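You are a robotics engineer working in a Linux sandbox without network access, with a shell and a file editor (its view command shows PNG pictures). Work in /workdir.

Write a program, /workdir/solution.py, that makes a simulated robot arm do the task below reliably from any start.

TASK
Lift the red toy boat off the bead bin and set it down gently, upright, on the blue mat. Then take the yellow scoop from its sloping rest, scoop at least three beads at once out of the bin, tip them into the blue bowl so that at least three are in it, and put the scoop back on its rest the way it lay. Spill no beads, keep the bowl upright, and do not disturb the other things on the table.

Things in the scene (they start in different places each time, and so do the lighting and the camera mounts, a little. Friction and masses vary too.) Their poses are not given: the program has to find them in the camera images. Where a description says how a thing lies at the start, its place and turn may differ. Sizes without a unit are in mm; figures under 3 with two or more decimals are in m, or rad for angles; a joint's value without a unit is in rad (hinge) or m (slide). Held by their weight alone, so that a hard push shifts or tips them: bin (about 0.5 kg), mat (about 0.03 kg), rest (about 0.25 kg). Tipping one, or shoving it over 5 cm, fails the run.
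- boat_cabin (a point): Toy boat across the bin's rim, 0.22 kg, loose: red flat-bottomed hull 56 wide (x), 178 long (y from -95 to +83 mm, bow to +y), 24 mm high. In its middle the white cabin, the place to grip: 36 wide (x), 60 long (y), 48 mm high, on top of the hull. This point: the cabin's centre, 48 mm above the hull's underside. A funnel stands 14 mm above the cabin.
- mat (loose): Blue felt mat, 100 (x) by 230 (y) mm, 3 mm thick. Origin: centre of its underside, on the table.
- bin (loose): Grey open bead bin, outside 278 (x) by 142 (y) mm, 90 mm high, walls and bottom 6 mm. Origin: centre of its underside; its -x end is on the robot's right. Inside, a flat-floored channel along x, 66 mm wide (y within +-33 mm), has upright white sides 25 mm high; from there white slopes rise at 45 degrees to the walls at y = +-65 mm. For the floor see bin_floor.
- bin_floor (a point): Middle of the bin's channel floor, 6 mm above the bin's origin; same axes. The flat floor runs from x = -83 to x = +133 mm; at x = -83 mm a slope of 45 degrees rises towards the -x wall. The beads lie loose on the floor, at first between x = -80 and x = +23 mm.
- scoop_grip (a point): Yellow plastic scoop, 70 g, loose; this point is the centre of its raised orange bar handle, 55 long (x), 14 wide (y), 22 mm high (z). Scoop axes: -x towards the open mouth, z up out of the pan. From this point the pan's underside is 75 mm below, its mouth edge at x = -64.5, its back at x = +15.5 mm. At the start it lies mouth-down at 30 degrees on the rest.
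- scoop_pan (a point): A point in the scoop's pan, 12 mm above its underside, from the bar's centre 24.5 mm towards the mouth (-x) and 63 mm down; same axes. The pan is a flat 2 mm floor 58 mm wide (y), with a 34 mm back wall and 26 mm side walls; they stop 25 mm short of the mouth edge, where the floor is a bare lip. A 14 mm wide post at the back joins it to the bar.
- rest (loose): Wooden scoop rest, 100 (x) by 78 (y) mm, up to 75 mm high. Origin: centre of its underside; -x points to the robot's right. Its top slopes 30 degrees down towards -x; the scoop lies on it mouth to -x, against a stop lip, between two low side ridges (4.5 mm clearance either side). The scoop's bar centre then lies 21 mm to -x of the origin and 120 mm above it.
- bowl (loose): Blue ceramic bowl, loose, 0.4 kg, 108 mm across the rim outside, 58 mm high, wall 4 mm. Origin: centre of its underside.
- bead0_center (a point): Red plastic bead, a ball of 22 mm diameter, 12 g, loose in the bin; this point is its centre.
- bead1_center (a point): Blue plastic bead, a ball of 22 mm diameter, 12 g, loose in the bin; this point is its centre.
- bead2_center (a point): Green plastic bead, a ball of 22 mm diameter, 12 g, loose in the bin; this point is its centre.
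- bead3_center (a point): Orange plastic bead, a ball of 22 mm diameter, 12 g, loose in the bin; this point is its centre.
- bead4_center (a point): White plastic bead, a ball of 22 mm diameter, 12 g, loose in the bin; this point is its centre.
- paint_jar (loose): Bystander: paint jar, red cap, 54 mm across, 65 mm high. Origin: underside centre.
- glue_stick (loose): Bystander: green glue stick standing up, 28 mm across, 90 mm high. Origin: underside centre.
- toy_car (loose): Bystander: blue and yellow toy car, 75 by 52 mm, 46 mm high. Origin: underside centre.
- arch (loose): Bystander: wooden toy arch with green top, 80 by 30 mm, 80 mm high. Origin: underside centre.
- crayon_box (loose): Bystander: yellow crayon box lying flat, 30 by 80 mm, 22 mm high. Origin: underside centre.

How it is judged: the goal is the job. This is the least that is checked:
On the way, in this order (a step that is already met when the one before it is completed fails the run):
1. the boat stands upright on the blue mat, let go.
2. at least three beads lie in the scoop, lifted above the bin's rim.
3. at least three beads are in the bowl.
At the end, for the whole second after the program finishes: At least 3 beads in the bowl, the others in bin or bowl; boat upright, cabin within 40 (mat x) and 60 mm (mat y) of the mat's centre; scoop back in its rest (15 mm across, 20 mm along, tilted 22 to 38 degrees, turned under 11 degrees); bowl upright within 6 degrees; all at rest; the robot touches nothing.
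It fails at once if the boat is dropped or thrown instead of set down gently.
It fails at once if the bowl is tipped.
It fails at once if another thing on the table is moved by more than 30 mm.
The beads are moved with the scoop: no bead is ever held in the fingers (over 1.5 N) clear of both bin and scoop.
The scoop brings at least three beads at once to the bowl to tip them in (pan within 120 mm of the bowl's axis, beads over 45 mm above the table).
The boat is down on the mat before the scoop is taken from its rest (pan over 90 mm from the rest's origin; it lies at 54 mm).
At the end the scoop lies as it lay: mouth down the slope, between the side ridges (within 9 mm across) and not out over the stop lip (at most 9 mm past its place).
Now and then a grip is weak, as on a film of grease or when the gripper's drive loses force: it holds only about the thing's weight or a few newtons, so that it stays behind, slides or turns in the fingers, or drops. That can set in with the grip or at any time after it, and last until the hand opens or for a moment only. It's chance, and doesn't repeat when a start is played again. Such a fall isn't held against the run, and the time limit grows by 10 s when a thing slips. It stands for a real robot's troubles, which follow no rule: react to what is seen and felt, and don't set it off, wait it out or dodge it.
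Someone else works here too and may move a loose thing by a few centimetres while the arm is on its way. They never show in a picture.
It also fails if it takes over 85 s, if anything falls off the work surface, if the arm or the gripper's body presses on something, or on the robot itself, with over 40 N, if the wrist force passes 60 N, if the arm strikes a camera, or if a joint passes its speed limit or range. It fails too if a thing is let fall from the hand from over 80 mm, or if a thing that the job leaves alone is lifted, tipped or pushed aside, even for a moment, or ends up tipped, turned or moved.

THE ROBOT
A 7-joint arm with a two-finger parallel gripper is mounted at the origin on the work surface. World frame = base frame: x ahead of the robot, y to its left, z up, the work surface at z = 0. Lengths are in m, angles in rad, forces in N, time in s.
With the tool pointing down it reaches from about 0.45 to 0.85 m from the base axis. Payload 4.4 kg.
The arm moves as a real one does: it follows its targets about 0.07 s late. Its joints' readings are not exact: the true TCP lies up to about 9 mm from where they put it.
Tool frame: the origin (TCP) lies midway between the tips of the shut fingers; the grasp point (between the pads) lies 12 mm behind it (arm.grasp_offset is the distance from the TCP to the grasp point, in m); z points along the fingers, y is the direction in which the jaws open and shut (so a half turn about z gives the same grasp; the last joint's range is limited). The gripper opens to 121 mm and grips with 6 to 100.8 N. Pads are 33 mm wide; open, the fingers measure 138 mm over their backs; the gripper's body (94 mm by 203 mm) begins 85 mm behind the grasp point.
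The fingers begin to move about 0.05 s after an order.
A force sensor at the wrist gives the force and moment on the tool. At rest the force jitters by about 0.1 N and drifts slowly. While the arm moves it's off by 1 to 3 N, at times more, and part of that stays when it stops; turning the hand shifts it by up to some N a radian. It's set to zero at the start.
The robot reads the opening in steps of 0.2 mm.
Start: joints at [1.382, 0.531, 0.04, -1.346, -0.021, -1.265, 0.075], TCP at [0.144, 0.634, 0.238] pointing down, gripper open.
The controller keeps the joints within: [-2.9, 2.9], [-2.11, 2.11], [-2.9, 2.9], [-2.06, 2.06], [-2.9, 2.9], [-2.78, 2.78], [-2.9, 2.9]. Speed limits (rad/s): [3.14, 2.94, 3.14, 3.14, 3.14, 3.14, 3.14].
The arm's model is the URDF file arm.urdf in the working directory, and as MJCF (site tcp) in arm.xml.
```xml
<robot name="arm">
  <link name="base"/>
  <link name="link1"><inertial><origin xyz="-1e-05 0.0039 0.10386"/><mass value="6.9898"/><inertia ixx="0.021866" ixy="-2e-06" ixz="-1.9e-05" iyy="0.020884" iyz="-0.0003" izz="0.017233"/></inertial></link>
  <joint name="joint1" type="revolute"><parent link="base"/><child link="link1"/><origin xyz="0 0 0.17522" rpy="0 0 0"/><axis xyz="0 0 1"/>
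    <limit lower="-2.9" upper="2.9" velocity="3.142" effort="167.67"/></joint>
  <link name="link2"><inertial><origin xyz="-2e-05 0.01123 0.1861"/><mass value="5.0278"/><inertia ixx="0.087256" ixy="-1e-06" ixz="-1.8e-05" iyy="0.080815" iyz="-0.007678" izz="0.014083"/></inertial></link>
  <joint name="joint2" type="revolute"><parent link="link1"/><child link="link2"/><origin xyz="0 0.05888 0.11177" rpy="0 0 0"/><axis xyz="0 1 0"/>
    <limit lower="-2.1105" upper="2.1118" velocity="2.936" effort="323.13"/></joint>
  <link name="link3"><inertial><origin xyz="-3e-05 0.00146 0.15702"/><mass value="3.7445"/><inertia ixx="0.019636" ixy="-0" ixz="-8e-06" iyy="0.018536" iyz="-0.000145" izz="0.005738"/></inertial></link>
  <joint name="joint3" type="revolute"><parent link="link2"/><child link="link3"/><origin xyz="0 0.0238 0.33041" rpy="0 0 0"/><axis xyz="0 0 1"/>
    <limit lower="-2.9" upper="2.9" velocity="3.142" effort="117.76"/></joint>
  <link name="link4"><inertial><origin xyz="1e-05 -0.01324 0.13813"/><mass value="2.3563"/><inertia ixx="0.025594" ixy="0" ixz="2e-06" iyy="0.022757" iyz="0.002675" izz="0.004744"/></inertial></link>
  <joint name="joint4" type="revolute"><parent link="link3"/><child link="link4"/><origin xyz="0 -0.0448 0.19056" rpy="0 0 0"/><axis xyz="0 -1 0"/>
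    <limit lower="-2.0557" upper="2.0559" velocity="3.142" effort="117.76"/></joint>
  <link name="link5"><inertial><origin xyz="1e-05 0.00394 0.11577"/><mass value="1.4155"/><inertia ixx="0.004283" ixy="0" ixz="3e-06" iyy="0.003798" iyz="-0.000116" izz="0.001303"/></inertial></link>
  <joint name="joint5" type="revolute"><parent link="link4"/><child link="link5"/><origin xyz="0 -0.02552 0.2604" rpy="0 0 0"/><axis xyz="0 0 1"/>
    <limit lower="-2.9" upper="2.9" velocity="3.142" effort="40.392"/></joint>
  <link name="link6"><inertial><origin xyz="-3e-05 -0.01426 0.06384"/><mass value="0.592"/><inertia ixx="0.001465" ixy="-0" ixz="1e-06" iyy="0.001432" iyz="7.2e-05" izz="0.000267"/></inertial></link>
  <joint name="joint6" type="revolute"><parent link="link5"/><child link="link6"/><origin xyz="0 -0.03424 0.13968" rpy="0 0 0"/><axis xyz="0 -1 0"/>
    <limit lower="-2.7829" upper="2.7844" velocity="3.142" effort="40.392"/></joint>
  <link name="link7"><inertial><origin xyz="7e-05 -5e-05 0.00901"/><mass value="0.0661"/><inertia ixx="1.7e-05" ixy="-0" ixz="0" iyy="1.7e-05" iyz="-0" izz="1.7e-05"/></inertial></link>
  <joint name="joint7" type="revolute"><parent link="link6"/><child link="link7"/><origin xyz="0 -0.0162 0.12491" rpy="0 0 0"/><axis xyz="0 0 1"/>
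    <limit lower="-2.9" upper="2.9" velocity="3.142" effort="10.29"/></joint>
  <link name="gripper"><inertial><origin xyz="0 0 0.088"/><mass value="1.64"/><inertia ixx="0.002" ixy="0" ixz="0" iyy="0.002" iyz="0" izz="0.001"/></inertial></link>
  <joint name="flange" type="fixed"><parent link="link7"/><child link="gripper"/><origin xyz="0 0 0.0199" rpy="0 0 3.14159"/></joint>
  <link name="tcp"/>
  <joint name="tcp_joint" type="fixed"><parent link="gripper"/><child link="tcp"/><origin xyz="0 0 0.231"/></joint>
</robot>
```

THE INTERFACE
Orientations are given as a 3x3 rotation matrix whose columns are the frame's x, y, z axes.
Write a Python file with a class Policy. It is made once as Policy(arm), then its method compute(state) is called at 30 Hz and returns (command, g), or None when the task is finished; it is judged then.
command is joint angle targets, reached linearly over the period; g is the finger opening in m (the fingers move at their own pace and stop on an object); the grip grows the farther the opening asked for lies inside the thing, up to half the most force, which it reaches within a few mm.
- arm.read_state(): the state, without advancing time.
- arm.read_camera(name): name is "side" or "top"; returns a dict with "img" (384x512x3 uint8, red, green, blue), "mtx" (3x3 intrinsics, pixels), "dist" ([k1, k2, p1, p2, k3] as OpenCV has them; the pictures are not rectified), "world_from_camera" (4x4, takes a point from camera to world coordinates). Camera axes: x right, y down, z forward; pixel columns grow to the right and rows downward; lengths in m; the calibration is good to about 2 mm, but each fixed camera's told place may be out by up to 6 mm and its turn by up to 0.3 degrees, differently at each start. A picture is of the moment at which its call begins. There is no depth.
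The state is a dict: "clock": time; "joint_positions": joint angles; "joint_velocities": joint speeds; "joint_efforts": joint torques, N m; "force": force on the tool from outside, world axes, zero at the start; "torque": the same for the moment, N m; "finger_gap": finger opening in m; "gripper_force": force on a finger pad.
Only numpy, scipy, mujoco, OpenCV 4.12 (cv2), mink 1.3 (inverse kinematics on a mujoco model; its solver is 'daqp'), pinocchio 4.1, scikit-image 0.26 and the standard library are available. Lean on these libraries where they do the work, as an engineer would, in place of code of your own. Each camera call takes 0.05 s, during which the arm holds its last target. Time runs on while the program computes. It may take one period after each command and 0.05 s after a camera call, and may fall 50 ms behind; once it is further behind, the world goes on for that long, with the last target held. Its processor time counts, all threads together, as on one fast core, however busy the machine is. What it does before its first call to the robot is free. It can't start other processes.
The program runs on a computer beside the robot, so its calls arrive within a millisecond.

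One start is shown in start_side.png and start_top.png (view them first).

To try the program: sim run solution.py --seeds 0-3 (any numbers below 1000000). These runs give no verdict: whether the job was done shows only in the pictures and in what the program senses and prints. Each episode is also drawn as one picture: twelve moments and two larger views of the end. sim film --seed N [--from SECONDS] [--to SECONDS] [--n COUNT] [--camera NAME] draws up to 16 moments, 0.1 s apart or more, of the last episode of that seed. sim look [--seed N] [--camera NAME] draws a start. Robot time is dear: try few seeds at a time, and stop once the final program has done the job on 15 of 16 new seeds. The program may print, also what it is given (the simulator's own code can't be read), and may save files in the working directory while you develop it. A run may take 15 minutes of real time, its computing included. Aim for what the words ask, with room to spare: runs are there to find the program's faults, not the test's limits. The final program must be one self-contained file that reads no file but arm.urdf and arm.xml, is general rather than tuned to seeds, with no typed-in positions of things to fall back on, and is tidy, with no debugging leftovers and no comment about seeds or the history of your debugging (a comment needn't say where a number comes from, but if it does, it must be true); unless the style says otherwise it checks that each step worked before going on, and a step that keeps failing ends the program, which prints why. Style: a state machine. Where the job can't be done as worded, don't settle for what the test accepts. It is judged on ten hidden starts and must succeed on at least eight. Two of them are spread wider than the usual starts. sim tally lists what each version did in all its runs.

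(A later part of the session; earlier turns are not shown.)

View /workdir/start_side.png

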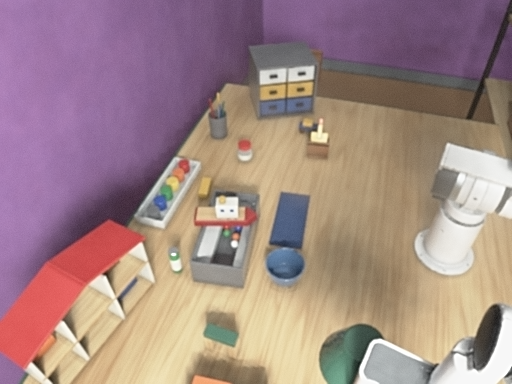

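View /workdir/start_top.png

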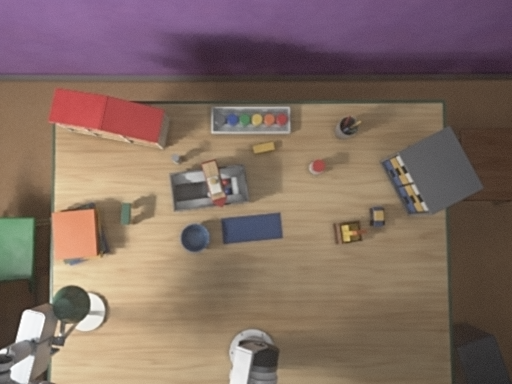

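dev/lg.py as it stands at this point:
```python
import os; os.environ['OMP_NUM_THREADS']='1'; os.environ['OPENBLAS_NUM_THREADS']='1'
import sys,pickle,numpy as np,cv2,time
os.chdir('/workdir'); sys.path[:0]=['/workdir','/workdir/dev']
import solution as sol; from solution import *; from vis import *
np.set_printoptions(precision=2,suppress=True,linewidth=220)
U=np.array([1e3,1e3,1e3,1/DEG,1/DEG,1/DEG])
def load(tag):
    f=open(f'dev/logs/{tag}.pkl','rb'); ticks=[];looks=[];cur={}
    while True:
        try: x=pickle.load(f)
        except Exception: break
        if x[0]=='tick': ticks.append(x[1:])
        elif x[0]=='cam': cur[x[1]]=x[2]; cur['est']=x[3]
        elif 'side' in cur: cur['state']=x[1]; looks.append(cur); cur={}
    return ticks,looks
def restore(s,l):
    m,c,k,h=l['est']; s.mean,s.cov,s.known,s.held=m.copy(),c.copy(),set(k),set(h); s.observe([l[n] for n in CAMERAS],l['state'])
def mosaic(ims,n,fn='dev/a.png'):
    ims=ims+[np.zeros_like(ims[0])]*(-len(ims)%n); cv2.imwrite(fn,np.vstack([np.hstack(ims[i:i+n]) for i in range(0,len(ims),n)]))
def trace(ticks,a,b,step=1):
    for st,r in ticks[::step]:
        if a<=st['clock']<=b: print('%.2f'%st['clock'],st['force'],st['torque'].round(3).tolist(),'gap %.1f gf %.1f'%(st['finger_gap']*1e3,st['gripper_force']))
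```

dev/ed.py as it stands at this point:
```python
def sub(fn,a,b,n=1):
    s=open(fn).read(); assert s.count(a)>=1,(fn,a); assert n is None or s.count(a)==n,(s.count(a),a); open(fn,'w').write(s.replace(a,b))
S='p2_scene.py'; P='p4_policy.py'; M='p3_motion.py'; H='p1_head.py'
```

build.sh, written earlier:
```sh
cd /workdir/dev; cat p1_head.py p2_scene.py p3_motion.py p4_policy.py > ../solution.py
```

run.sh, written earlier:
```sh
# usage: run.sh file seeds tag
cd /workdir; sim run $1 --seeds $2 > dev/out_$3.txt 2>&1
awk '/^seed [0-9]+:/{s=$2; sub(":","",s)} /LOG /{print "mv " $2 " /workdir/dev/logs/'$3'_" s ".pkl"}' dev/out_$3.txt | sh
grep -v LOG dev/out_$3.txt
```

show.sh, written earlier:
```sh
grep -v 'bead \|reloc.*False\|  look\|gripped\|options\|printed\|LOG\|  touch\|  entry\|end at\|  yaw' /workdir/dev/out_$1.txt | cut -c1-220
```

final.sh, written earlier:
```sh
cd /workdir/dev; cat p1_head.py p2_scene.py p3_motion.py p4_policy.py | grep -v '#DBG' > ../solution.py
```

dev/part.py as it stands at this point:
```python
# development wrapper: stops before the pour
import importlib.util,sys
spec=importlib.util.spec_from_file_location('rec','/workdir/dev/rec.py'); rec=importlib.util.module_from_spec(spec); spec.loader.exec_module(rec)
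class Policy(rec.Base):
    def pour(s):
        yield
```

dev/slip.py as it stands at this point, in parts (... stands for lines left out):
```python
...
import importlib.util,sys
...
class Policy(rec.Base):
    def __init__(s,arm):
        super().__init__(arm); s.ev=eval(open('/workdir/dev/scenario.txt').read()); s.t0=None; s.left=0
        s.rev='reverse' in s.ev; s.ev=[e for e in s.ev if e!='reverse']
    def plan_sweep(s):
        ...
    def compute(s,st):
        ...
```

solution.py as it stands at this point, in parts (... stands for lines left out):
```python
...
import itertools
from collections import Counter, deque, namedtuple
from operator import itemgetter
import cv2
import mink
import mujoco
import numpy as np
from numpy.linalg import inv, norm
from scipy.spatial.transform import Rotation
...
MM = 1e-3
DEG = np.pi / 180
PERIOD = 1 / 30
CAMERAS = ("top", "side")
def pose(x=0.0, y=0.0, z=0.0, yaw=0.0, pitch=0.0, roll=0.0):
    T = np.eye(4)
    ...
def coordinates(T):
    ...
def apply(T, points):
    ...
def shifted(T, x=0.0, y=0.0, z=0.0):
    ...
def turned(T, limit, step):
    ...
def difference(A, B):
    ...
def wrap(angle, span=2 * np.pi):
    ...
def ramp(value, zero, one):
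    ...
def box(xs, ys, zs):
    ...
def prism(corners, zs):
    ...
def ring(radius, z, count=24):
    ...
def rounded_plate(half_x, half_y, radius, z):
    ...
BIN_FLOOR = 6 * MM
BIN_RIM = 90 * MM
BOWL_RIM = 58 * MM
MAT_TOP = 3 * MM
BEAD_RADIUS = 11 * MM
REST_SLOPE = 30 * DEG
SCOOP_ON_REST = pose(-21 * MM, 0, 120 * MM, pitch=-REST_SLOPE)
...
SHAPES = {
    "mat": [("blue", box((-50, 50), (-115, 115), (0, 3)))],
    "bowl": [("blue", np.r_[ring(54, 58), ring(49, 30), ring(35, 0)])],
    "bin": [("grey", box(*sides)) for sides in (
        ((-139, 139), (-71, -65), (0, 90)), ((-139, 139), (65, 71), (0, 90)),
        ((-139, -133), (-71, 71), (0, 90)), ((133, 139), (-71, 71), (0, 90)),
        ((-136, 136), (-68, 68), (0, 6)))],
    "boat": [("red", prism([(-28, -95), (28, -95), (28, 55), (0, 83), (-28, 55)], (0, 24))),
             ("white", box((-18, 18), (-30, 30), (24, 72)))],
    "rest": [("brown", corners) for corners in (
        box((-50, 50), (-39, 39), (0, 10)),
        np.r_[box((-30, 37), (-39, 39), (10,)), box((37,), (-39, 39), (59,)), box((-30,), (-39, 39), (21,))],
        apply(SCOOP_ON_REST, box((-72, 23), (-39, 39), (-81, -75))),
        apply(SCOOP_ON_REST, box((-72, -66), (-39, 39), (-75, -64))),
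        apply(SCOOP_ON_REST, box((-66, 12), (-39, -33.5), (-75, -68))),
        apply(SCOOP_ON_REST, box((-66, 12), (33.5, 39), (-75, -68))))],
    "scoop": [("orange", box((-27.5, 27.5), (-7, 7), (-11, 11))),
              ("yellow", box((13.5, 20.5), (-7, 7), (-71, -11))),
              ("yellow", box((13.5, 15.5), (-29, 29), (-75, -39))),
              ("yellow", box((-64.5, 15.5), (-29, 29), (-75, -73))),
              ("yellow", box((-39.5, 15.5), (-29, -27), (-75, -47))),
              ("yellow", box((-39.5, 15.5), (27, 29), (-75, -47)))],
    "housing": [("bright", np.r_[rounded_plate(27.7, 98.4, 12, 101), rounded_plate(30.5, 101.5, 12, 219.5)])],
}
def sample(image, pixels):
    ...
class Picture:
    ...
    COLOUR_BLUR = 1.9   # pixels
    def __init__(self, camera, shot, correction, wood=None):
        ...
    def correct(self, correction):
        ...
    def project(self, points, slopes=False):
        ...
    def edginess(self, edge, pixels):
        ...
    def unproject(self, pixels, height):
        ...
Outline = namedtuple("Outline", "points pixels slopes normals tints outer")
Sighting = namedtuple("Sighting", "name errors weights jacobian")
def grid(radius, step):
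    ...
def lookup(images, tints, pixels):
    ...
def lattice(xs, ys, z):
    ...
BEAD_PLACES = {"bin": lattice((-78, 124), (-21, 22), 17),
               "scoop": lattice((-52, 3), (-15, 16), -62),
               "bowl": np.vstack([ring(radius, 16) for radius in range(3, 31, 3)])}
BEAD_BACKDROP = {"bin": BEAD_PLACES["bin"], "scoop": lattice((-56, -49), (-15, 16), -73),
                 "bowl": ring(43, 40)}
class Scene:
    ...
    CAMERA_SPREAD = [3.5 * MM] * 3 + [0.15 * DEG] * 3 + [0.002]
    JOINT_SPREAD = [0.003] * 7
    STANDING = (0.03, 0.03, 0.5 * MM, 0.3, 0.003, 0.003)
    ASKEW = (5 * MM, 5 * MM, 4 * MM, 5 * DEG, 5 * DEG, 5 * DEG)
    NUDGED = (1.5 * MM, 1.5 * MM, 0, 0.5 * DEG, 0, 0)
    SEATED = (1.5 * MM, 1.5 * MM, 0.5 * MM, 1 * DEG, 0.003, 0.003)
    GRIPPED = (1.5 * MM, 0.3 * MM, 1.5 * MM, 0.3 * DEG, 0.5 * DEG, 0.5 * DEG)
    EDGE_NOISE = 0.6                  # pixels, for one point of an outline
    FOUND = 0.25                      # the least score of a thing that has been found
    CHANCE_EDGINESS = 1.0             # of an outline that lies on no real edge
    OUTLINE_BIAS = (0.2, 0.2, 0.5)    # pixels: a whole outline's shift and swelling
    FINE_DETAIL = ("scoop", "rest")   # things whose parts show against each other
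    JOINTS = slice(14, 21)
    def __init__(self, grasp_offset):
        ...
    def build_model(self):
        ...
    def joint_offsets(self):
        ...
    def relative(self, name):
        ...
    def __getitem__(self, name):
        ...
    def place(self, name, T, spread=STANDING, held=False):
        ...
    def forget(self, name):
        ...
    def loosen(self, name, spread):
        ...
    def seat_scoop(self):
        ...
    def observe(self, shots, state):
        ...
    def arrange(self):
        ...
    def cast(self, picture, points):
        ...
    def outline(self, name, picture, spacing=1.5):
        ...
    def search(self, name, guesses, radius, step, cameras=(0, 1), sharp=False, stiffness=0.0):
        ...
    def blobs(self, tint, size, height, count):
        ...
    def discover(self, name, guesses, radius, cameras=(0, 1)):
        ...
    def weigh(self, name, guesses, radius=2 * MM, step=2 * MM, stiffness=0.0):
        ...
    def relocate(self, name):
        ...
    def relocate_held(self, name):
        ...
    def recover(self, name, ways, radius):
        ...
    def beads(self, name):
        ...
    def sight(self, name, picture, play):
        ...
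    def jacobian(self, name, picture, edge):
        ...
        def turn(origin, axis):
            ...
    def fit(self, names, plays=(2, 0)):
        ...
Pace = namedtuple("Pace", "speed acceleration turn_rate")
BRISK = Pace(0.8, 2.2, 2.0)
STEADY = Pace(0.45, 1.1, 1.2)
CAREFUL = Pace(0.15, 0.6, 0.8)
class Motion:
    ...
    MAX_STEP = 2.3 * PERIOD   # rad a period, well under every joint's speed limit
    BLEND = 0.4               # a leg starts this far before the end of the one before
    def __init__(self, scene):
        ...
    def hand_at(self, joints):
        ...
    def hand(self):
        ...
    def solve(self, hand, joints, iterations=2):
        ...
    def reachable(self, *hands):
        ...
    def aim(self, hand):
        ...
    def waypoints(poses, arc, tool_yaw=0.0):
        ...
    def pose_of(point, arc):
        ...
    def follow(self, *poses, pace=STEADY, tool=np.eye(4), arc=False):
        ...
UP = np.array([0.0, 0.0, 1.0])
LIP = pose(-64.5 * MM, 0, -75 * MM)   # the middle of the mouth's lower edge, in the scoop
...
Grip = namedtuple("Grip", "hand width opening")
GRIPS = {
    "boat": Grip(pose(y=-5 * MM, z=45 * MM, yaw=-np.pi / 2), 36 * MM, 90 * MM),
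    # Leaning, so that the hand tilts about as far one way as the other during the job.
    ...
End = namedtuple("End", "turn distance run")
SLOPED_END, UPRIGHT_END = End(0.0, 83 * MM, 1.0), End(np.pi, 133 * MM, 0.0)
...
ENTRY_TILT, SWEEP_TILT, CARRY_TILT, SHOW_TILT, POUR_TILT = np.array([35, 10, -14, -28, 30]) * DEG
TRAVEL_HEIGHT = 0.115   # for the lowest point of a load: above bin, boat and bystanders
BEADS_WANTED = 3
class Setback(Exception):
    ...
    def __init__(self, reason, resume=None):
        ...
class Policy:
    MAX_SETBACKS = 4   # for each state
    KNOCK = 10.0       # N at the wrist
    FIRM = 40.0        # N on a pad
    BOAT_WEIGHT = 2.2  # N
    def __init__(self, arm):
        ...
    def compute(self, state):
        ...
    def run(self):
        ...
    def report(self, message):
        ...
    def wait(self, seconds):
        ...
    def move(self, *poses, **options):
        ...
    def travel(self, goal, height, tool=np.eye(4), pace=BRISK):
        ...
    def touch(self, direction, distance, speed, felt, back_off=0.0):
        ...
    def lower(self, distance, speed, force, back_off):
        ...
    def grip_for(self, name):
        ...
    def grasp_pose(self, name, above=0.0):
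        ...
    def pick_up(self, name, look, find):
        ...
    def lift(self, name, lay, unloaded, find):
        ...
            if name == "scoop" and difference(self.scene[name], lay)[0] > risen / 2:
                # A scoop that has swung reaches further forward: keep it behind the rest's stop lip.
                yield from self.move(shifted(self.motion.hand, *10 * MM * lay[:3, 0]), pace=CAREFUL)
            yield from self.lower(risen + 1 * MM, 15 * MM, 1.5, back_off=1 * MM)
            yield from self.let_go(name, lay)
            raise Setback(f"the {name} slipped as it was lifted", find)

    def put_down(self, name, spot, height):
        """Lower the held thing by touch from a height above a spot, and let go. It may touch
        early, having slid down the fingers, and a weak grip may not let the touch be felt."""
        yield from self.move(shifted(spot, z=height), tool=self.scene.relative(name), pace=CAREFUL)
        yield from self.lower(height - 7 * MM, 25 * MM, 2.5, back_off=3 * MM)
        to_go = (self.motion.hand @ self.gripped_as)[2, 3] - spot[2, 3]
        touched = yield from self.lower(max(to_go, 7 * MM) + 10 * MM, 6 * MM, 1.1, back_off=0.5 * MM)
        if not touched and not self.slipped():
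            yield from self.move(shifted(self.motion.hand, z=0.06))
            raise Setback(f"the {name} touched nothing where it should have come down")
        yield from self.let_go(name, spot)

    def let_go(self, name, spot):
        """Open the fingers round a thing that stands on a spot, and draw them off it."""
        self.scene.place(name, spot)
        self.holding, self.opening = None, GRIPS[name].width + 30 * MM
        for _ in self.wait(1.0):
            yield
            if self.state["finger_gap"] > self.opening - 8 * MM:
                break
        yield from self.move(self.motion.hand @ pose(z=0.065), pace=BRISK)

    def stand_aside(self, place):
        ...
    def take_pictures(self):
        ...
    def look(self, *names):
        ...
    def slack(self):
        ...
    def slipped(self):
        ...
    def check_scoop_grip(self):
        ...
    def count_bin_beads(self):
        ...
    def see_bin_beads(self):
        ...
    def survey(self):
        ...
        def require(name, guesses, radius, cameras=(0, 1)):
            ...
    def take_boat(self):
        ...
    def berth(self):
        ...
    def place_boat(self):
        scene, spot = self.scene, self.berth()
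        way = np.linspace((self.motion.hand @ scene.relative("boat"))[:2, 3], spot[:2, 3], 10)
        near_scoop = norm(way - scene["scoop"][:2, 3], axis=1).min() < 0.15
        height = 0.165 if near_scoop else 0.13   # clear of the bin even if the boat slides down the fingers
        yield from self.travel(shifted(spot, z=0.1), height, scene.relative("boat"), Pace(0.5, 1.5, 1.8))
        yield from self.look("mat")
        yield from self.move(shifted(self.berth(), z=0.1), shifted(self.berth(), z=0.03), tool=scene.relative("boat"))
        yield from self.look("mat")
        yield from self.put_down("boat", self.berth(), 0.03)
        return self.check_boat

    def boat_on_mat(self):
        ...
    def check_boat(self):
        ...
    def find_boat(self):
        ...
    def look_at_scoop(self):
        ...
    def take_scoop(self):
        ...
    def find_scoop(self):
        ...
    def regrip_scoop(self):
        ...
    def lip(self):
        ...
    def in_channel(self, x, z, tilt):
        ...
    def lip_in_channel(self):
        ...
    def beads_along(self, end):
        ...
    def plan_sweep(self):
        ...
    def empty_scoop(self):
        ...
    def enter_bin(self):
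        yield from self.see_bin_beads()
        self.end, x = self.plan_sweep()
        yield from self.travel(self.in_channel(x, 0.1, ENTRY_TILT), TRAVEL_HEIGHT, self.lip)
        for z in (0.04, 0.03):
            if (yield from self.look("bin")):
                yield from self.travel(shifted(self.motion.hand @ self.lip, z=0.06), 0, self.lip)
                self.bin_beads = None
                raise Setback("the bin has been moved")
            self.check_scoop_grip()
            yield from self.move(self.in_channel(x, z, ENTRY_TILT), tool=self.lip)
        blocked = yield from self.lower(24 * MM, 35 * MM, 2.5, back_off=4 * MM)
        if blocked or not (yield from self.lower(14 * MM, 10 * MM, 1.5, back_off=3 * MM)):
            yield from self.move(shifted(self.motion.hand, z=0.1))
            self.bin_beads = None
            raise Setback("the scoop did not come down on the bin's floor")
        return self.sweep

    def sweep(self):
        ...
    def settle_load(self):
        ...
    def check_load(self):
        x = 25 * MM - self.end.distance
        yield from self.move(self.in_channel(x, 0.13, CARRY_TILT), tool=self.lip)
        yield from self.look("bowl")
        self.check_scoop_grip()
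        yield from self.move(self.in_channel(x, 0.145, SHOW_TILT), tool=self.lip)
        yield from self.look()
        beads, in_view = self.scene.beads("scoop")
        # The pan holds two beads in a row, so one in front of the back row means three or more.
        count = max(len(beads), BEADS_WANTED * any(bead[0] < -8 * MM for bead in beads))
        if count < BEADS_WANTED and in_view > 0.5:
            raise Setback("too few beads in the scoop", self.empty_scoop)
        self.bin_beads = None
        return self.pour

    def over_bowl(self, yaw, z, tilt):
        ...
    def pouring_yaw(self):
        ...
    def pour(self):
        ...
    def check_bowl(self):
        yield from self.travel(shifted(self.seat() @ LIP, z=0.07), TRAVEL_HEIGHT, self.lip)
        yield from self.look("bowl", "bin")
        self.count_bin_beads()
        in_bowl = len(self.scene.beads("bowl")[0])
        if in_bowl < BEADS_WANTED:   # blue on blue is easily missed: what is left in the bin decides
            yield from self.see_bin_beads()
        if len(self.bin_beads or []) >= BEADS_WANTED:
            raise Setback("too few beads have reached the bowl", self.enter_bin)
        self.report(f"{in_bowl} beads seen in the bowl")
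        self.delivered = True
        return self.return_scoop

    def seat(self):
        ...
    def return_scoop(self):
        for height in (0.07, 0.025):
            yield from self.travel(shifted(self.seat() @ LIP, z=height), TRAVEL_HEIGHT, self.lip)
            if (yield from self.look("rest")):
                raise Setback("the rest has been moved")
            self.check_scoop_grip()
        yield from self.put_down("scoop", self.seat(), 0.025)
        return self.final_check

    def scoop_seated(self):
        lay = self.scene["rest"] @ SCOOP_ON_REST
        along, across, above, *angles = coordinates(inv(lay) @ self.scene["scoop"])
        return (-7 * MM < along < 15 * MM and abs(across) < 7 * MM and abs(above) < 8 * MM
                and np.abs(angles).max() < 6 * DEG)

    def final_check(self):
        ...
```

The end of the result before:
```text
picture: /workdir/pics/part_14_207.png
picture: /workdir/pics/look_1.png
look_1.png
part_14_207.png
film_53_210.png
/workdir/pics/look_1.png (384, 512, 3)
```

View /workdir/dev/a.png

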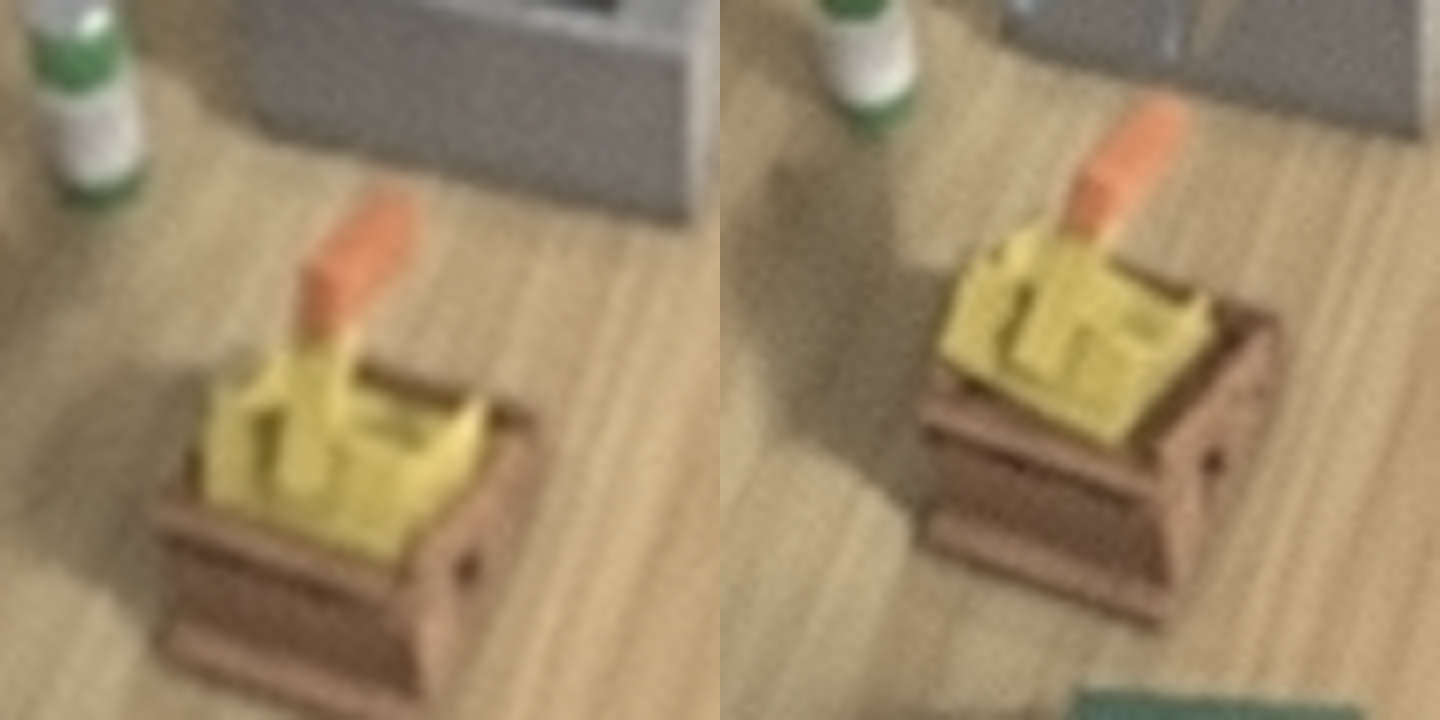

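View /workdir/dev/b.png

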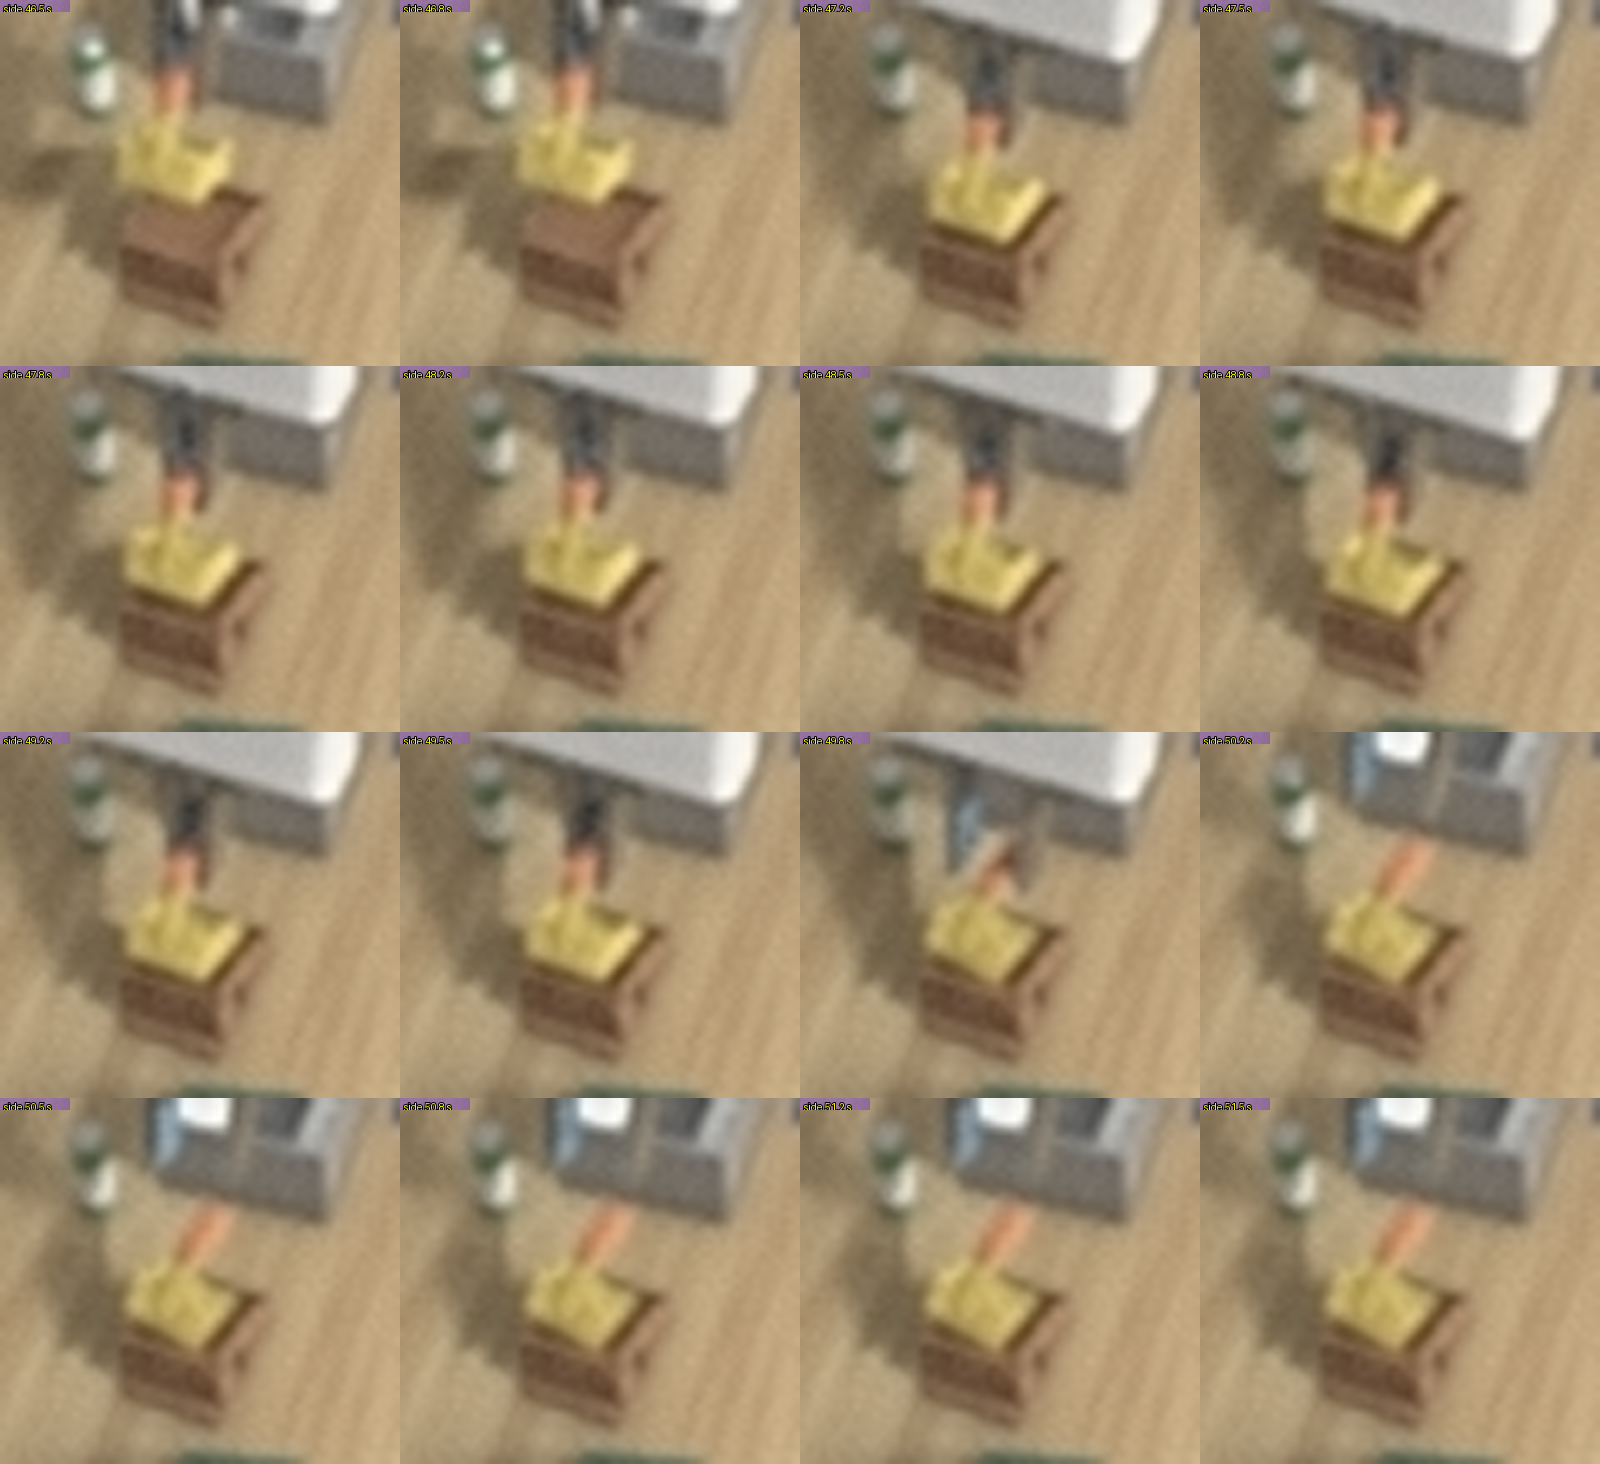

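```bash
cd /workdir/dev; sh build.sh; sh run.sh dev/rec2.py 207 l > /dev/null; sh show.sh l; awk '/take_scoop/,/enter_bin/' out_l.txt | cut -c1-200; tail -32 out_l.txt | grep -v 'bead ' | cut -c1-220; grep -h 'down scoop' out_[c-l].txt | awk '{printf "%.1f ",$4}'; cat > t21.py <<'E'
from lg import *
import glob
for f in sorted(glob.glob('dev/logs/[c-l]_*.pkl')):
    tag=f.split('/')[-1][:-4]; T,L=load(tag); s=Scene(.0115); m=Motion(s)
    I=[k for k,l in enumerate(L) if 'scoop' in l['est'][3]]
    if not I or 'scoop' in L[-1]['est'][3] or tag in('e_16',): continue
    i0=[k for k in I if k+1 in I][0]; t0=L[i0]['state']['clock']; t1=L[I[-1]]['state']['clock']
    qa=[r[0] for st,r in T if st['clock']<t0 and r[1]>0][-1]; qb=[r[0] for st,r in T if r and st['clock']>t1 and r[1]>0][0]
    s.mean=L[-1]['est'][0].copy(); A,B=m.hand_at(qa),m.hand_at(qb); lip=inv(GRIPS['scoop'].hand)@pose(-.025,0,-.075)
    ra,rb=pose(*L[i0]['est'][0][s.slot['rest']]),s.relative('rest')
    s.mean=L[i0]['est'][0].copy(); A0=m.hand_at(qa)
    print(tag,'side %+d'%np.sign(ra[1,3]),'return vs pick',(coordinates(inv(A@lip)@B@lip)*U).round(1),'rest drift',(coordinates(inv(ra)@rb)*U).round(1)[:4],'calib drift y %.1f'%((inv(A0@lip)@A@lip)[1,3]*1e3),'dq %.2f'%abs(qa-qb).max())
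E
python t21.py
```

```text
seed 207: ran (50.31 s, 4.38 s of it while the program computed)
  peaks (forces smoothed over 0.04 s; joint_speed as a share of its limit): {'wrist_N': 4.94, 'joint_speed': 0.62}; upsets: ['mat was moved 16 mm at 2.3 s']
    0.0 survey
    2.52 take_boat
    5.31 place_boat
        reloc mat 0.63 1.1 19.1 [0.016 0.   ] True
      down boat True 3.40446680118894
    11.95 check_boat
      bin beads 5 0.8156862745098039
    13.88 take_scoop
    16.77 enter_bin
      bin beads 5 1.0
    23.84 sweep
    29.07 settle_load
    33.11 check_load
      load 3 3 0.9521531100478469
    35.27 pour
    41.83 check_bowl
      bin beads 2 1.0
    43.8 s, 3 beads seen in the bowl
    43.83 return_scoop
      down scoop True 1.6000027105661785
    48.62 final_check
      final [ 0.7 -1.3  2.7  0.9 -0.3  0.6]
    49.0 s, finished
seed 207 drawn, picture: /workdir/pics/film_54_207.png
1 run
    13.88 take_scoop
        reloc scoop 0.57 11.6 11.6 [0. 0.] False
      look 14.0 {'scoop': (0.8, [571.5, 318.7, 119.9, 85.9, -30.0, -0.1])}
        reloc scoop 0.55 12.4 12.4 [0. 0.] False
      look 15.1 {'scoop': (0.82, [572.6, 319.2, 119.7, 86.0, -30.1, -0.1])}
      gripped 0.013794 50.321744084358215 [-0.4  0.8 -0.2]
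        reloc held scoop 13.4 13.1 [0.001 0.087] False
      look 16.5 {'scoop': (0.85, [13.3, -0.2, 6.4, -0.1, -15.2, 0.1])}
    16.77 enter_bin
        reloc held scoop 15.9 15.8 [0. 0.] False
      look 41.3 {'rest': (0.74, [577.1, 339.6, -0.9, 85.5, -0.3, -0.0]), 'scoop': (0.82, [11.4, -0.1, 6.7, -0.3, -16.4, 0.0])}
    41.83 check_bowl
        reloc bowl 0.72 14.1 14.1 [0.002 0.   ] False
        reloc bin 0.66 16.9 17.5 [0.002 0.   ] False
        reloc held scoop 12.5 12.0 [0.003 0.   ] False
      look 43.4 {'bowl': (0.73, [608.3, -183.1, -0.0, 13.9, 0.0, 0.0]), 'bin': (0.87, [590.8, 65.4, -0.2, 90.7, 0.2, -0.1]), 'scoop': (0.8, [12.1, -0.2, 6.6, -0.2, -16.1, -0.0])}
      bin beads 2 1.0
    43.8 s, 3 beads seen in the bowl
    43.83 return_scoop
        reloc rest 0.45 7.0 6.4 [0.008 0.052] False
        reloc held scoop 12.5 11.7 [0.001 0.087] False
      look 44.1 {'rest': (0.67, [577.2, 339.7, -1.0, 85.5, -0.3, -0.0]), 'scoop': (0.83, [12.8, -0.2, 6.8, -0.2, -15.8, -0.1])}
        reloc rest 0.4 5.8 6.4 [0.008 0.052] False
        reloc held scoop 14.0 13.8 [0. 0.] False
      look 45.0 {'rest': (0.63, [577.2, 339.8, -1.0, 85.4, -0.3, -0.1]), 'scoop': (0.85, [13.1, -0.3, 6.8, -0.2, -15.8, -0.0])}
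      touch 47.92 6.4 [-0.1 -0.7  3.1]
      down scoop True 1.6000027105661785
    48.62 final_check
        reloc scoop 0.56 10.5 11.2 [0.004 0.   ] False
      look 48.8 {'scoop': (0.77, [576.7, 317.5, 121.5, 86.5, -30.6, 0.0])}
      final [ 0.7 -1.3  2.7  0.9 -0.3  0.6]
    49.0 s, finished
seed 207 drawn, picture: /workdir/pics/film_54_207.png
1 run
-1.6 0.0 0.7 0.0 3.0 -2.3 0.1 -1.9 -7.8 -1.3 -0.1 -0.7 -1.3 -1.9 -1.6 -1.8 0.8 1.4 1.6 c_4 side -1 return vs pick [ 1.  -0.1  1.2 -0.3  1.7 -0.2] rest drift [-1.  -1.4 -0.3  0.3] calib drift y -1.2 dq 0.04
c_5 side +1 return vs pick [ 3.7  0.   0.9 -2.1  0.  -1.7] rest drift [-1.8 -0.3  0.2 -1.2] calib drift y -0.9 dq 0.07
c_6 side +1 return vs pick [ 2.7 -1.7  1.2  2.1  0.2  1.3] rest drift [-0.4 -2.6  0.   1.9] calib drift y -2.0 dq 0.04
c_7 side -1 return vs pick [ 5.3 -2.9  7.5  4.1  0.7  2.1] rest drift [-0.5 -4.1 -0.5  5.1] calib drift y -1.8 dq 0.04
d_10 side -1 return vs pick [ 1.9 -0.3  1.8  0.2  2.6 -0.3] rest drift [ 0.7 -1.9 -0.5 -0.1] calib drift y -1.9 dq 0.06
d_11 side -1 return vs pick [ 4.7 -1.   1.2 -0.7 -2.  -1.2] rest drift [ 0.1 -0.1  0.1 -0. ] calib drift y -0.4 dq 0.03
d_12 side +1 return vs pick [ 4.8 -1.1  0.4 -0.8  0.4 -0.3] rest drift [0.1 0.5 0.1 0.2] calib drift y 0.3 dq 0.03
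d_13 side +1 return vs pick [ 1.7 -0.5  0.8 -0.5  0.4 -0.7] rest drift [ 1.1 -1.3  0.1 -0.2] calib drift y -0.8 dq 0.07
d_14 side -1 return vs pick [ 3.1 -0.7  0.2 -0.  -0.3 -0.2] rest drift [ 0.1 -0.   0.1  0.2] calib drift y -0.5 dq 0.03
d_15 side -1 return vs pick [ 2.6 -1.   0.1 -0.  -0.2 -0.5] rest drift [-1.7 -1.2  0.3 -0.4] calib drift y -0.1 dq 0.04
d_8 side -1 return vs pick [ 1.1 -0.3  1.3 -0.9  1.8 -0.3] rest drift [-0.2 -0.6 -0.2  0.1] calib drift y -0.6 dq 0.05
d_9 side +1 return vs pick [ 6.1 -2.9 -0.3  0.4 -0.7 -0.7] rest drift [ 0.3 -0.7  0.1  0.1] calib drift y 0.3 dq 0.02
g_18 side -1 return vs pick [ 0.9 -1.1  4.  -0.3 -0.6 -0.4] rest drift [ 0.3 -2.3 -0.2  0. ] calib drift y -1.0 dq 0.01
i_19 side -1 return vs pick [ 3.2  0.1  0.8 -1.  -1.1 -0.2] rest drift [-0.  -1.1 -0.3 -0.2] calib drift y -0.3 dq 0.02
k_100 side -1 return vs pick [ 8.9 -1.4  0.6  0.3 -0.4  0.2] rest drift [ 0.6 -0.4  0.2  0. ] calib drift y -0.3 dq 0.02
k_103 side +1 return vs pick [ 4.  -0.   0.9 -0.2 -0.4 -0.7] rest drift [-1.7 -1.3 -0.2  0.1] calib drift y -1.7 dq 0.02
l_207 side +1 return vs pick [ 3.3 -1.3 -0.3  0.1  0.4  0.2] rest drift [-1.4 -1.5 -0.7 -0.2] calib drift y -1.7 dq 0.03
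```

```bash
cd /workdir/dev; python - <<'E'
from ed import *
s=open(P).read()
a=s.index("    def put_down("); b=s.index("    def let_go(")
s=s[:a]+'''    def touch_down(self, name, spot, height):
        """Lower the held thing by touch from a height above a spot. Returns how much too
        early it touched. A weak grip may not let the touch be felt at all."""
        in_hand = self.scene.relative(name)
        yield from self.move(shifted(spot, z=height), tool=in_hand, pace=CAREFUL)
        yield from self.lower(height - 7 * MM, 25 * MM, 2.5, back_off=3 * MM)
        to_go = (self.motion.hand @ self.gripped_as)[2, 3] - spot[2, 3]
        touched = yield from self.lower(max(to_go, 7 * MM) + 10 * MM, 6 * MM, 1.1, back_off=0.5 * MM)
        print('  down', name, touched, ((self.motion.hand @ in_hand)[2, 3] - spot[2, 3]) * 1e3)  #DBG
        if not touched and not self.slipped():
            yield from self.move(shifted(self.motion.hand, z=0.06))
            raise Setback(f"the {name} touched nothing where it should have come down")
        return (self.motion.hand @ in_hand)[2, 3] - spot[2, 3]

'''+s[b:]
open(P,'w').write(s)
sub(P,'''        yield from self.put_down("boat", self.berth(), 0.03)
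''','''        spot = self.berth()
        yield from self.touch_down("boat", spot, 0.03)
        yield from self.let_go("boat", spot)
''')
sub(P,'''        yield from self.put_down("scoop", self.seat(), 0.025)
''','''        # On a side ridge the scoop touches 8 mm too early. Then feel for the gap to either side.
        for across in (0, 5 * MM, -5 * MM, 0):
            spot = self.seat() @ pose(y=across)
            if (yield from self.touch_down("scoop", spot, 0.02)) < 4.5 * MM:
                break
            self.report("the scoop touched the rest early")
        yield from self.let_go("scoop", spot)
''')
E
sh build.sh; cat > ridge.py <<'E'
# development wrapper: takes the scoop and puts it straight back, aiming off to one side
import importlib.util,sys
spec=importlib.util.spec_from_file_location('rec','/workdir/dev/rec.py'); rec=importlib.util.module_from_spec(spec); spec.loader.exec_module(rec)
OFF=eval(open('/workdir/dev/scenario.txt').read())
class Policy(rec.Base):
    n=0
    def take_boat(s):
        s.delivered=True; yield; return s.take_scoop
    def seat(s): return super().seat()@rec.sol.pose(y=OFF[min(s.n,len(OFF)-1)][0]*1e-3)
    def touch_down(s,*a):
        e=yield from super().touch_down(*a); return e*OFF[min(s.n,len(OFF)-1)][1]
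    def final_check(s):
        s.n+=1
        r=yield from super().final_check()
        return s.take_scoop if s.n<len(OFF) else r
E
echo "[(7,1),(-7,0),(0,1)]" > scenario.txt; sh run.sh dev/ridge.py 207,209 m >/dev/null; sh show.sh m
```

```text
seed 207: ran (33.17 s, 4.5 s of it while the program computed)
  peaks (forces smoothed over 0.04 s; joint_speed as a share of its limit): {'wrist_N': 18.38, 'joint_speed': 0.63}; upsets: ['mat was moved 16 mm at 2.3 s']
    0.0 survey
    2.48 take_boat
    2.51 take_scoop
    7.05 return_scoop
      down scoop True 1.8000003145853678
    11.9 final_check
      final [ 0.7  6.1  2.8 -0.  -0.7  0.1]
    12.3 s, finished
    12.28 take_scoop
    15.12 return_scoop
      down scoop True 13.599999967386825
    19.13 final_check
        reloc scoop 0.43 3.9 8.5 [0.008 0.105] True
      final [-2.8 -8.2  4.  -5.8 -0.2 -3.5]
    19.5 s, final_check: the scoop does not lie properly on its rest
    19.51 find_scoop
        margin 6.8 18.3 [ 1.2  3.7  3.6 11.5]
        recover scoop [573.  318.6 122.5  86.5 -30.1 -11.7]
      final [ -1.2   2.2   4.7   0.7   0.2 -11.2]
    21.04 take_scoop
    26.06 return_scoop
      down scoop True 1.0000002855863195
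    31.5 final_check
      final [ 1.1 -1.3  2.7  0.8  0.   0.9]
    31.9 s, finished
seed 209: ran (38.56 s, 4.89 s of it while the program computed)
  peaks (forces smoothed over 0.04 s; joint_speed as a share of its limit): {'wrist_N': 9.36, 'joint_speed': 0.66}
    0.0 survey
    2.72 take_boat
    2.75 take_scoop
    7.91 return_scoop
      down scoop True 9.666666639074965
    11.6 s, the scoop touched the rest early
      down scoop True 9.233333277076678
    13.4 s, the scoop touched the rest early
      down scoop True -0.8000000020588205
    17.02 final_check
      final [-1.8  2.6 -0.7 -0.4 -0.4 -0.1]
    17.4 s, finished
    17.38 take_scoop
    20.27 return_scoop
      down scoop True 12.966666611625529
    24.43 final_check
        reloc scoop 0.54 10.0 13.1 [0.007 0.105] True
      final [-0.8 -2.4  3.2 -6.5 -0.3 -3.9]
    24.8 s, final_check: the scoop does not lie properly on its rest
    24.79 find_scoop
        margin 1.5 14.1 [ 2.1  2.6  1.4 12.6]
        recover scoop [ 4.971e+02 -3.274e+02  1.204e+02  8.090e+01 -3.050e+01 -1.000e-01]
      final [-2.6 -2.1  2.2 -7.1 -0.3 -4.3]
    26.29 take_scoop
    31.22 return_scoop
      down scoop True -2.3999999475620983
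    36.89 final_check
      final [-1.8  0.2 -1.  -1.7 -0.2  0.5]
    37.3 s, finished
seed 207 drawn, picture: /workdir/pics/film_56_207.png
seed 209 drawn, picture: /workdir/pics/film_56_209.png
2 run
```

```bash
cd /workdir/dev; python - <<'E'
from ed import *
sub(P,'height - 7 * MM, 25 * MM, 2.5, back_off=3 * MM','height - 7 * MM, 18 * MM, 2.5, back_off=2.5 * MM')
sub(P,'touches 8 mm too early. Then feel','touches about 10 mm too early. Then feel')
sub(P,'< 4.5 * MM:','< 5 * MM:')
sub(P,'and np.abs(angles).max() < 6 * DEG)','and np.all(np.abs(angles) < np.array([6, 6, 3]) * DEG))')
sub(P,'''        # The pan holds two beads in a row, so one in front of the back row means three or more.
        count = max(len(beads), BEADS_WANTED * any(bead[0] < -8 * MM for bead in beads))
''','''        # The bar can hide a bead. Two lie along the back wall, or else in line along a
        # side wall, so two that lie otherwise have a third behind them.
        count = len(beads)
        if count == 2 and min(beads[0][0], beads[1][0]) < -8 * MM and abs(beads[0][1] - beads[1][1]) > 10 * MM:
            count = 3
''')
sub(P,'''            yield from self.see_bin_beads()
        if len(self.bin_beads or []) >= BEADS_WANTED:
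            raise Setback("too few beads have reached the bowl", self.enter_bin)
''','''            yield from self.see_bin_beads()
            if len(self.bin_beads or []) >= BEADS_WANTED:
                raise Setback("too few beads have reached the bowl", self.enter_bin)
''')
E
sh build.sh; python dry.py 1 | tail -2; sh final.sh; cd ..; sed -n '/def beads_along/,$p' solution.py; md5sum solution.py
```

```text
50.1 s, finished
DRY 50.1 ikerr 0.0 [-0.65  0.17 -0.37 -2.03 -0.91 -1.55 -2.35] [ 1.41  0.92  0.04 -1.14  0.42 -0.49  0.08] [1.63 0.98 2.1  1.34 1.29 1.38 1.94]
    def beads_along(self, end):
        return np.array([bead[0] * np.cos(end.turn) for bead in self.bin_beads or []])

    def plan_sweep(self):
        """The end to scoop against, and where to go in: behind as many beads as can be."""
        options = []
        for end, other in ((SLOPED_END, UPRIGHT_END), (UPRIGHT_END, SLOPED_END)):
            beads = self.beads_along(end)
            for x in np.arange(other.distance - 76 * MM, 40 * MM - end.distance, -4 * MM):
                room = np.min(np.maximum(x - beads - 13 * MM, beads - x - 36 * MM), initial=10 * MM)
                ahead = np.sum(beads < x)
                merit = room > 0, min(ahead, BEADS_WANTED), end is SLOPED_END, ahead, room, x
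                options.append((merit, end, x))
        return max(options)[1:]

    def empty_scoop(self):
        """Let the scoop's beads roll back into the bin."""
        yield from self.travel(self.in_channel(-0.03, 0.13, CARRY_TILT), TRAVEL_HEIGHT + 0.02, self.lip, STEADY)
        yield from self.move(self.in_channel(-0.03, 0.045, -5 * DEG), self.in_channel(-0.03, 0.03, POUR_TILT),
                             tool=self.lip, pace=Pace(0.3, 1.1, 0.9))
        yield from self.wait(0.3)
        self.loaded, self.bin_beads = False, None
        return self.check_bowl if self.poured else self.enter_bin

    def enter_bin(self):
        yield from self.see_bin_beads()
        self.end, x = self.plan_sweep()
        yield from self.travel(self.in_channel(x, 0.1, ENTRY_TILT), TRAVEL_HEIGHT, self.lip)
        for z in (0.04, 0.03):
            if (yield from self.look("bin")):
                yield from self.travel(shifted(self.motion.hand @ self.lip, z=0.06), 0, self.lip)
                self.bin_beads = None
                raise Setback("the bin has been moved")
            self.check_scoop_grip()
            yield from self.move(self.in_channel(x, z, ENTRY_TILT), tool=self.lip)
        blocked = yield from self.lower(24 * MM, 35 * MM, 2.5, back_off=4 * MM)
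        if blocked or not (yield from self.lower(14 * MM, 10 * MM, 1.5, back_off=3 * MM)):
            yield from self.move(shifted(self.motion.hand, z=0.1))
            self.bin_beads = None
            raise Setback("the scoop did not come down on the bin's floor")
        return self.sweep

    def sweep(self):
        """Push the beads against the channel's end until the lip is under them, then run
        the lip up that end to the wall, tilting the pan back so that they roll in."""
        end, (_, z) = self.end, self.lip_in_channel()
        backward, self.loaded = self.in_channel(0, 0, 0)[:3, 0], True
        try:
            yield from self.move(self.in_channel(3 * MM - end.distance, z, SWEEP_TILT), tool=self.lip, pace=CAREFUL)
            # Rubbing on the floor holds the lip back too, but pushes it up much more.
            yield from self.touch(-backward, 12 * MM, 12 * MM, lambda change: change @ (backward - 0.5 * UP) > 0.7)
            x, _ = self.lip_in_channel()
            if self.slack():
                yield from self.let_go("scoop", self.in_channel(x, 0, 0) @ inv(LIP))
                raise Setback("the grip on the scoop went slack", self.find_scoop)
            for climb in ([(14 * MM, SWEEP_TILT), (21 * MM, -12 * DEG)], [(42 * MM, -20 * DEG)]):
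                yield from self.move(*(self.in_channel(x - 1 * MM - end.run * rise, z + rise, tilt)
                                       for rise, tilt in climb), tool=self.lip, pace=Pace(0.08, 0.4, 0.7))
                yield from self.wait(0.25)
        except Setback as setback:
            raise Setback(str(setback), setback.resume or self.settle_load) from None
        return self.settle_load

    def settle_load(self):
        """A bead can perch on the edge of the bare lip, and fall off on the way. Rock the
        scoop while it is low in the bin, so that it rolls into the pan or drops back now."""
        low = self.in_channel(12 * MM - self.end.distance, 62 * MM, -12 * DEG)
        yield from self.move(low, tool=self.lip)
        for side in (1, -1):
            rocked = (low @ pose(roll=side * roll * DEG) for roll in (20, 16, 12, 8))
            goal = next((T for T in rocked if self.motion.reachable(T @ inv(self.lip))), low)
            yield from self.move(goal, tool=self.lip, pace=Pace(0.15, 0.6, 1.0))
            yield from self.wait(0.15)
        yield from self.move(low, tool=self.lip, pace=CAREFUL)
        return self.check_load

    def check_load(self):
        x = 25 * MM - self.end.distance
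        yield from self.move(self.in_channel(x, 0.13, CARRY_TILT), tool=self.lip)
        yield from self.look("bowl")
        self.check_scoop_grip()
        yield from self.move(self.in_channel(x, 0.145, SHOW_TILT), tool=self.lip)
        yield from self.look()
        beads, in_view = self.scene.beads("scoop")
        # The bar can hide a bead. Two lie along the back wall, or else in line along a
        # side wall, so two that lie otherwise have a third behind them.
        count = len(beads)
        if count == 2 and min(beads[0][0], beads[1][0]) < -8 * MM and abs(beads[0][1] - beads[1][1]) > 10 * MM:
            count = 3
        if count < BEADS_WANTED and in_view > 0.5:
            raise Setback("too few beads in the scoop", self.empty_scoop)
        self.bin_beads = None
        return self.pour

    def over_bowl(self, yaw, z, tilt):
        """A pose for the lip a little short of the bowl's axis, z above its rim."""
        x, y = self.scene["bowl"][:2, 3]
        return pose(x, y, BOWL_RIM + z, yaw) @ pose(x=15 * MM, pitch=-tilt)

    def pouring_yaw(self):
        """The way round to pour that is within reach and has bare table under the pan."""
        scene, picture, hand_from_lip, options = self.scene, self.overview, inv(self.lip), []
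        behind = box(np.arange(50, 101, 10), np.arange(-40, 41, 10), (5, 30))
        for yaw in np.arange(-30, 211, 15) * DEG:
            points = apply(self.over_bowl(yaw, 0, 0), behind)
            pixels = picture.project(points)[None]
            clutter = ramp(np.hypot(sample(picture.red, pixels), sample(picture.yellow, pixels)), 0.08, 0.18)[0]
            # Bowl and mat are blue but not in the way, nor is the boat, except for its cabin.
            clutter *= ramp(sample(picture.cool, pixels)[0], 0.7, 0.55)
            on_mat = np.all(np.abs(apply(inv(scene["mat"]), points)[:, :2]) < (0.065, 0.13), axis=1)
            clutter[on_mat] = norm(points[on_mat, :2] - scene["boat"][:2, 3], axis=1) < 0.05
            hands = Motion.waypoints([self.motion.hand, self.over_bowl(yaw, 0, 0) @ hand_from_lip], arc=False)
            options.append((clutter.mean() + 0.025 * abs(hands[1, 3] - hands[0, 3]), yaw))
        for _, yaw in sorted(options):
            if self.motion.reachable(*(self.over_bowl(yaw, z, tilt) @ hand_from_lip for z, tilt in
                                       ((0.08, CARRY_TILT), (0.01, -7 * DEG), (0, POUR_TILT)))):
                return yaw
        raise Setback("the bowl is out of reach")

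    def pour(self):
        yaw = self.pouring_yaw()
        yield from self.travel(self.over_bowl(yaw, 0.077, CARRY_TILT), TRAVEL_HEIGHT + 0.02, self.lip, STEADY)
        if (yield from self.look("bowl")):
            raise Setback("the bowl has been moved")
        self.check_scoop_grip()
        yield from self.move(self.over_bowl(yaw, 17 * MM, -7 * DEG), tool=self.lip, pace=CAREFUL)
        if (yield from self.look("bowl")):
            yield from self.move(shifted(self.motion.hand, z=0.06), pace=CAREFUL)
            raise Setback("the bowl has been moved")
        self.check_scoop_grip()
        self.poured = True
        yield from self.move(self.over_bowl(yaw, 6 * MM, 7 * DEG), tool=self.lip, pace=Pace(0.1, 0.4, 0.35))
        yield from self.move(self.over_bowl(yaw, -1 * MM, POUR_TILT), tool=self.lip, pace=CAREFUL)
        yield from self.wait(0.15)
        yield from self.move(self.over_bowl(yaw, 0.03, POUR_TILT), tool=self.lip)
        yield from self.look("rest")
        self.check_scoop_grip()
        self.loaded = False
        return self.check_bowl

    def check_bowl(self):
        yield from self.travel(shifted(self.seat() @ LIP, z=0.07), TRAVEL_HEIGHT, self.lip)
        yield from self.look("bowl", "bin")
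        self.count_bin_beads()
        in_bowl = len(self.scene.beads("bowl")[0])
        if in_bowl < BEADS_WANTED:   # blue on blue is easily missed: what is left in the bin decides
            yield from self.see_bin_beads()
            if len(self.bin_beads or []) >= BEADS_WANTED:
                raise Setback("too few beads have reached the bowl", self.enter_bin)
        self.report(f"{in_bowl} beads seen in the bowl")
        self.delivered = True
        return self.return_scoop

    def seat(self):
        """Where to set the scoop down: a little up the slope from the stop lip."""
        return self.scene["rest"] @ SCOOP_ON_REST @ pose(x=4 * MM)

    def return_scoop(self):
        for height in (0.07, 0.025):
            yield from self.travel(shifted(self.seat() @ LIP, z=height), TRAVEL_HEIGHT, self.lip)
            if (yield from self.look("rest")):
                raise Setback("the rest has been moved")
            self.check_scoop_grip()
        # On a side ridge the scoop touches about 10 mm too early. Then feel for the gap to either side.
        for across in (0, 5 * MM, -5 * MM, 0):
            spot = self.seat() @ pose(y=across)
            if (yield from self.touch_down("scoop", spot, 0.02)) < 5 * MM:
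                break
            self.report("the scoop touched the rest early")
        yield from self.let_go("scoop", spot)
        return self.final_check

    def scoop_seated(self):
        lay = self.scene["rest"] @ SCOOP_ON_REST
        along, across, above, *angles = coordinates(inv(lay) @ self.scene["scoop"])
        return (-7 * MM < along < 15 * MM and abs(across) < 7 * MM and abs(above) < 8 * MM
                and np.all(np.abs(angles) < np.array([6, 6, 3]) * DEG))

    def final_check(self):
        self.scene.loosen("scoop", Scene.ASKEW)
        yield from self.look("scoop")
        if self.matched["scoop"] < 0.5:
            raise Setback("the scoop is not where it was set down", self.find_scoop)
        if not self.scoop_seated():
            raise Setback("the scoop does not lie properly on its rest", self.find_scoop)
        self.report("finished")
        return None
679c6f38b97a8ec00e698515fa5720bc  solution.py
```

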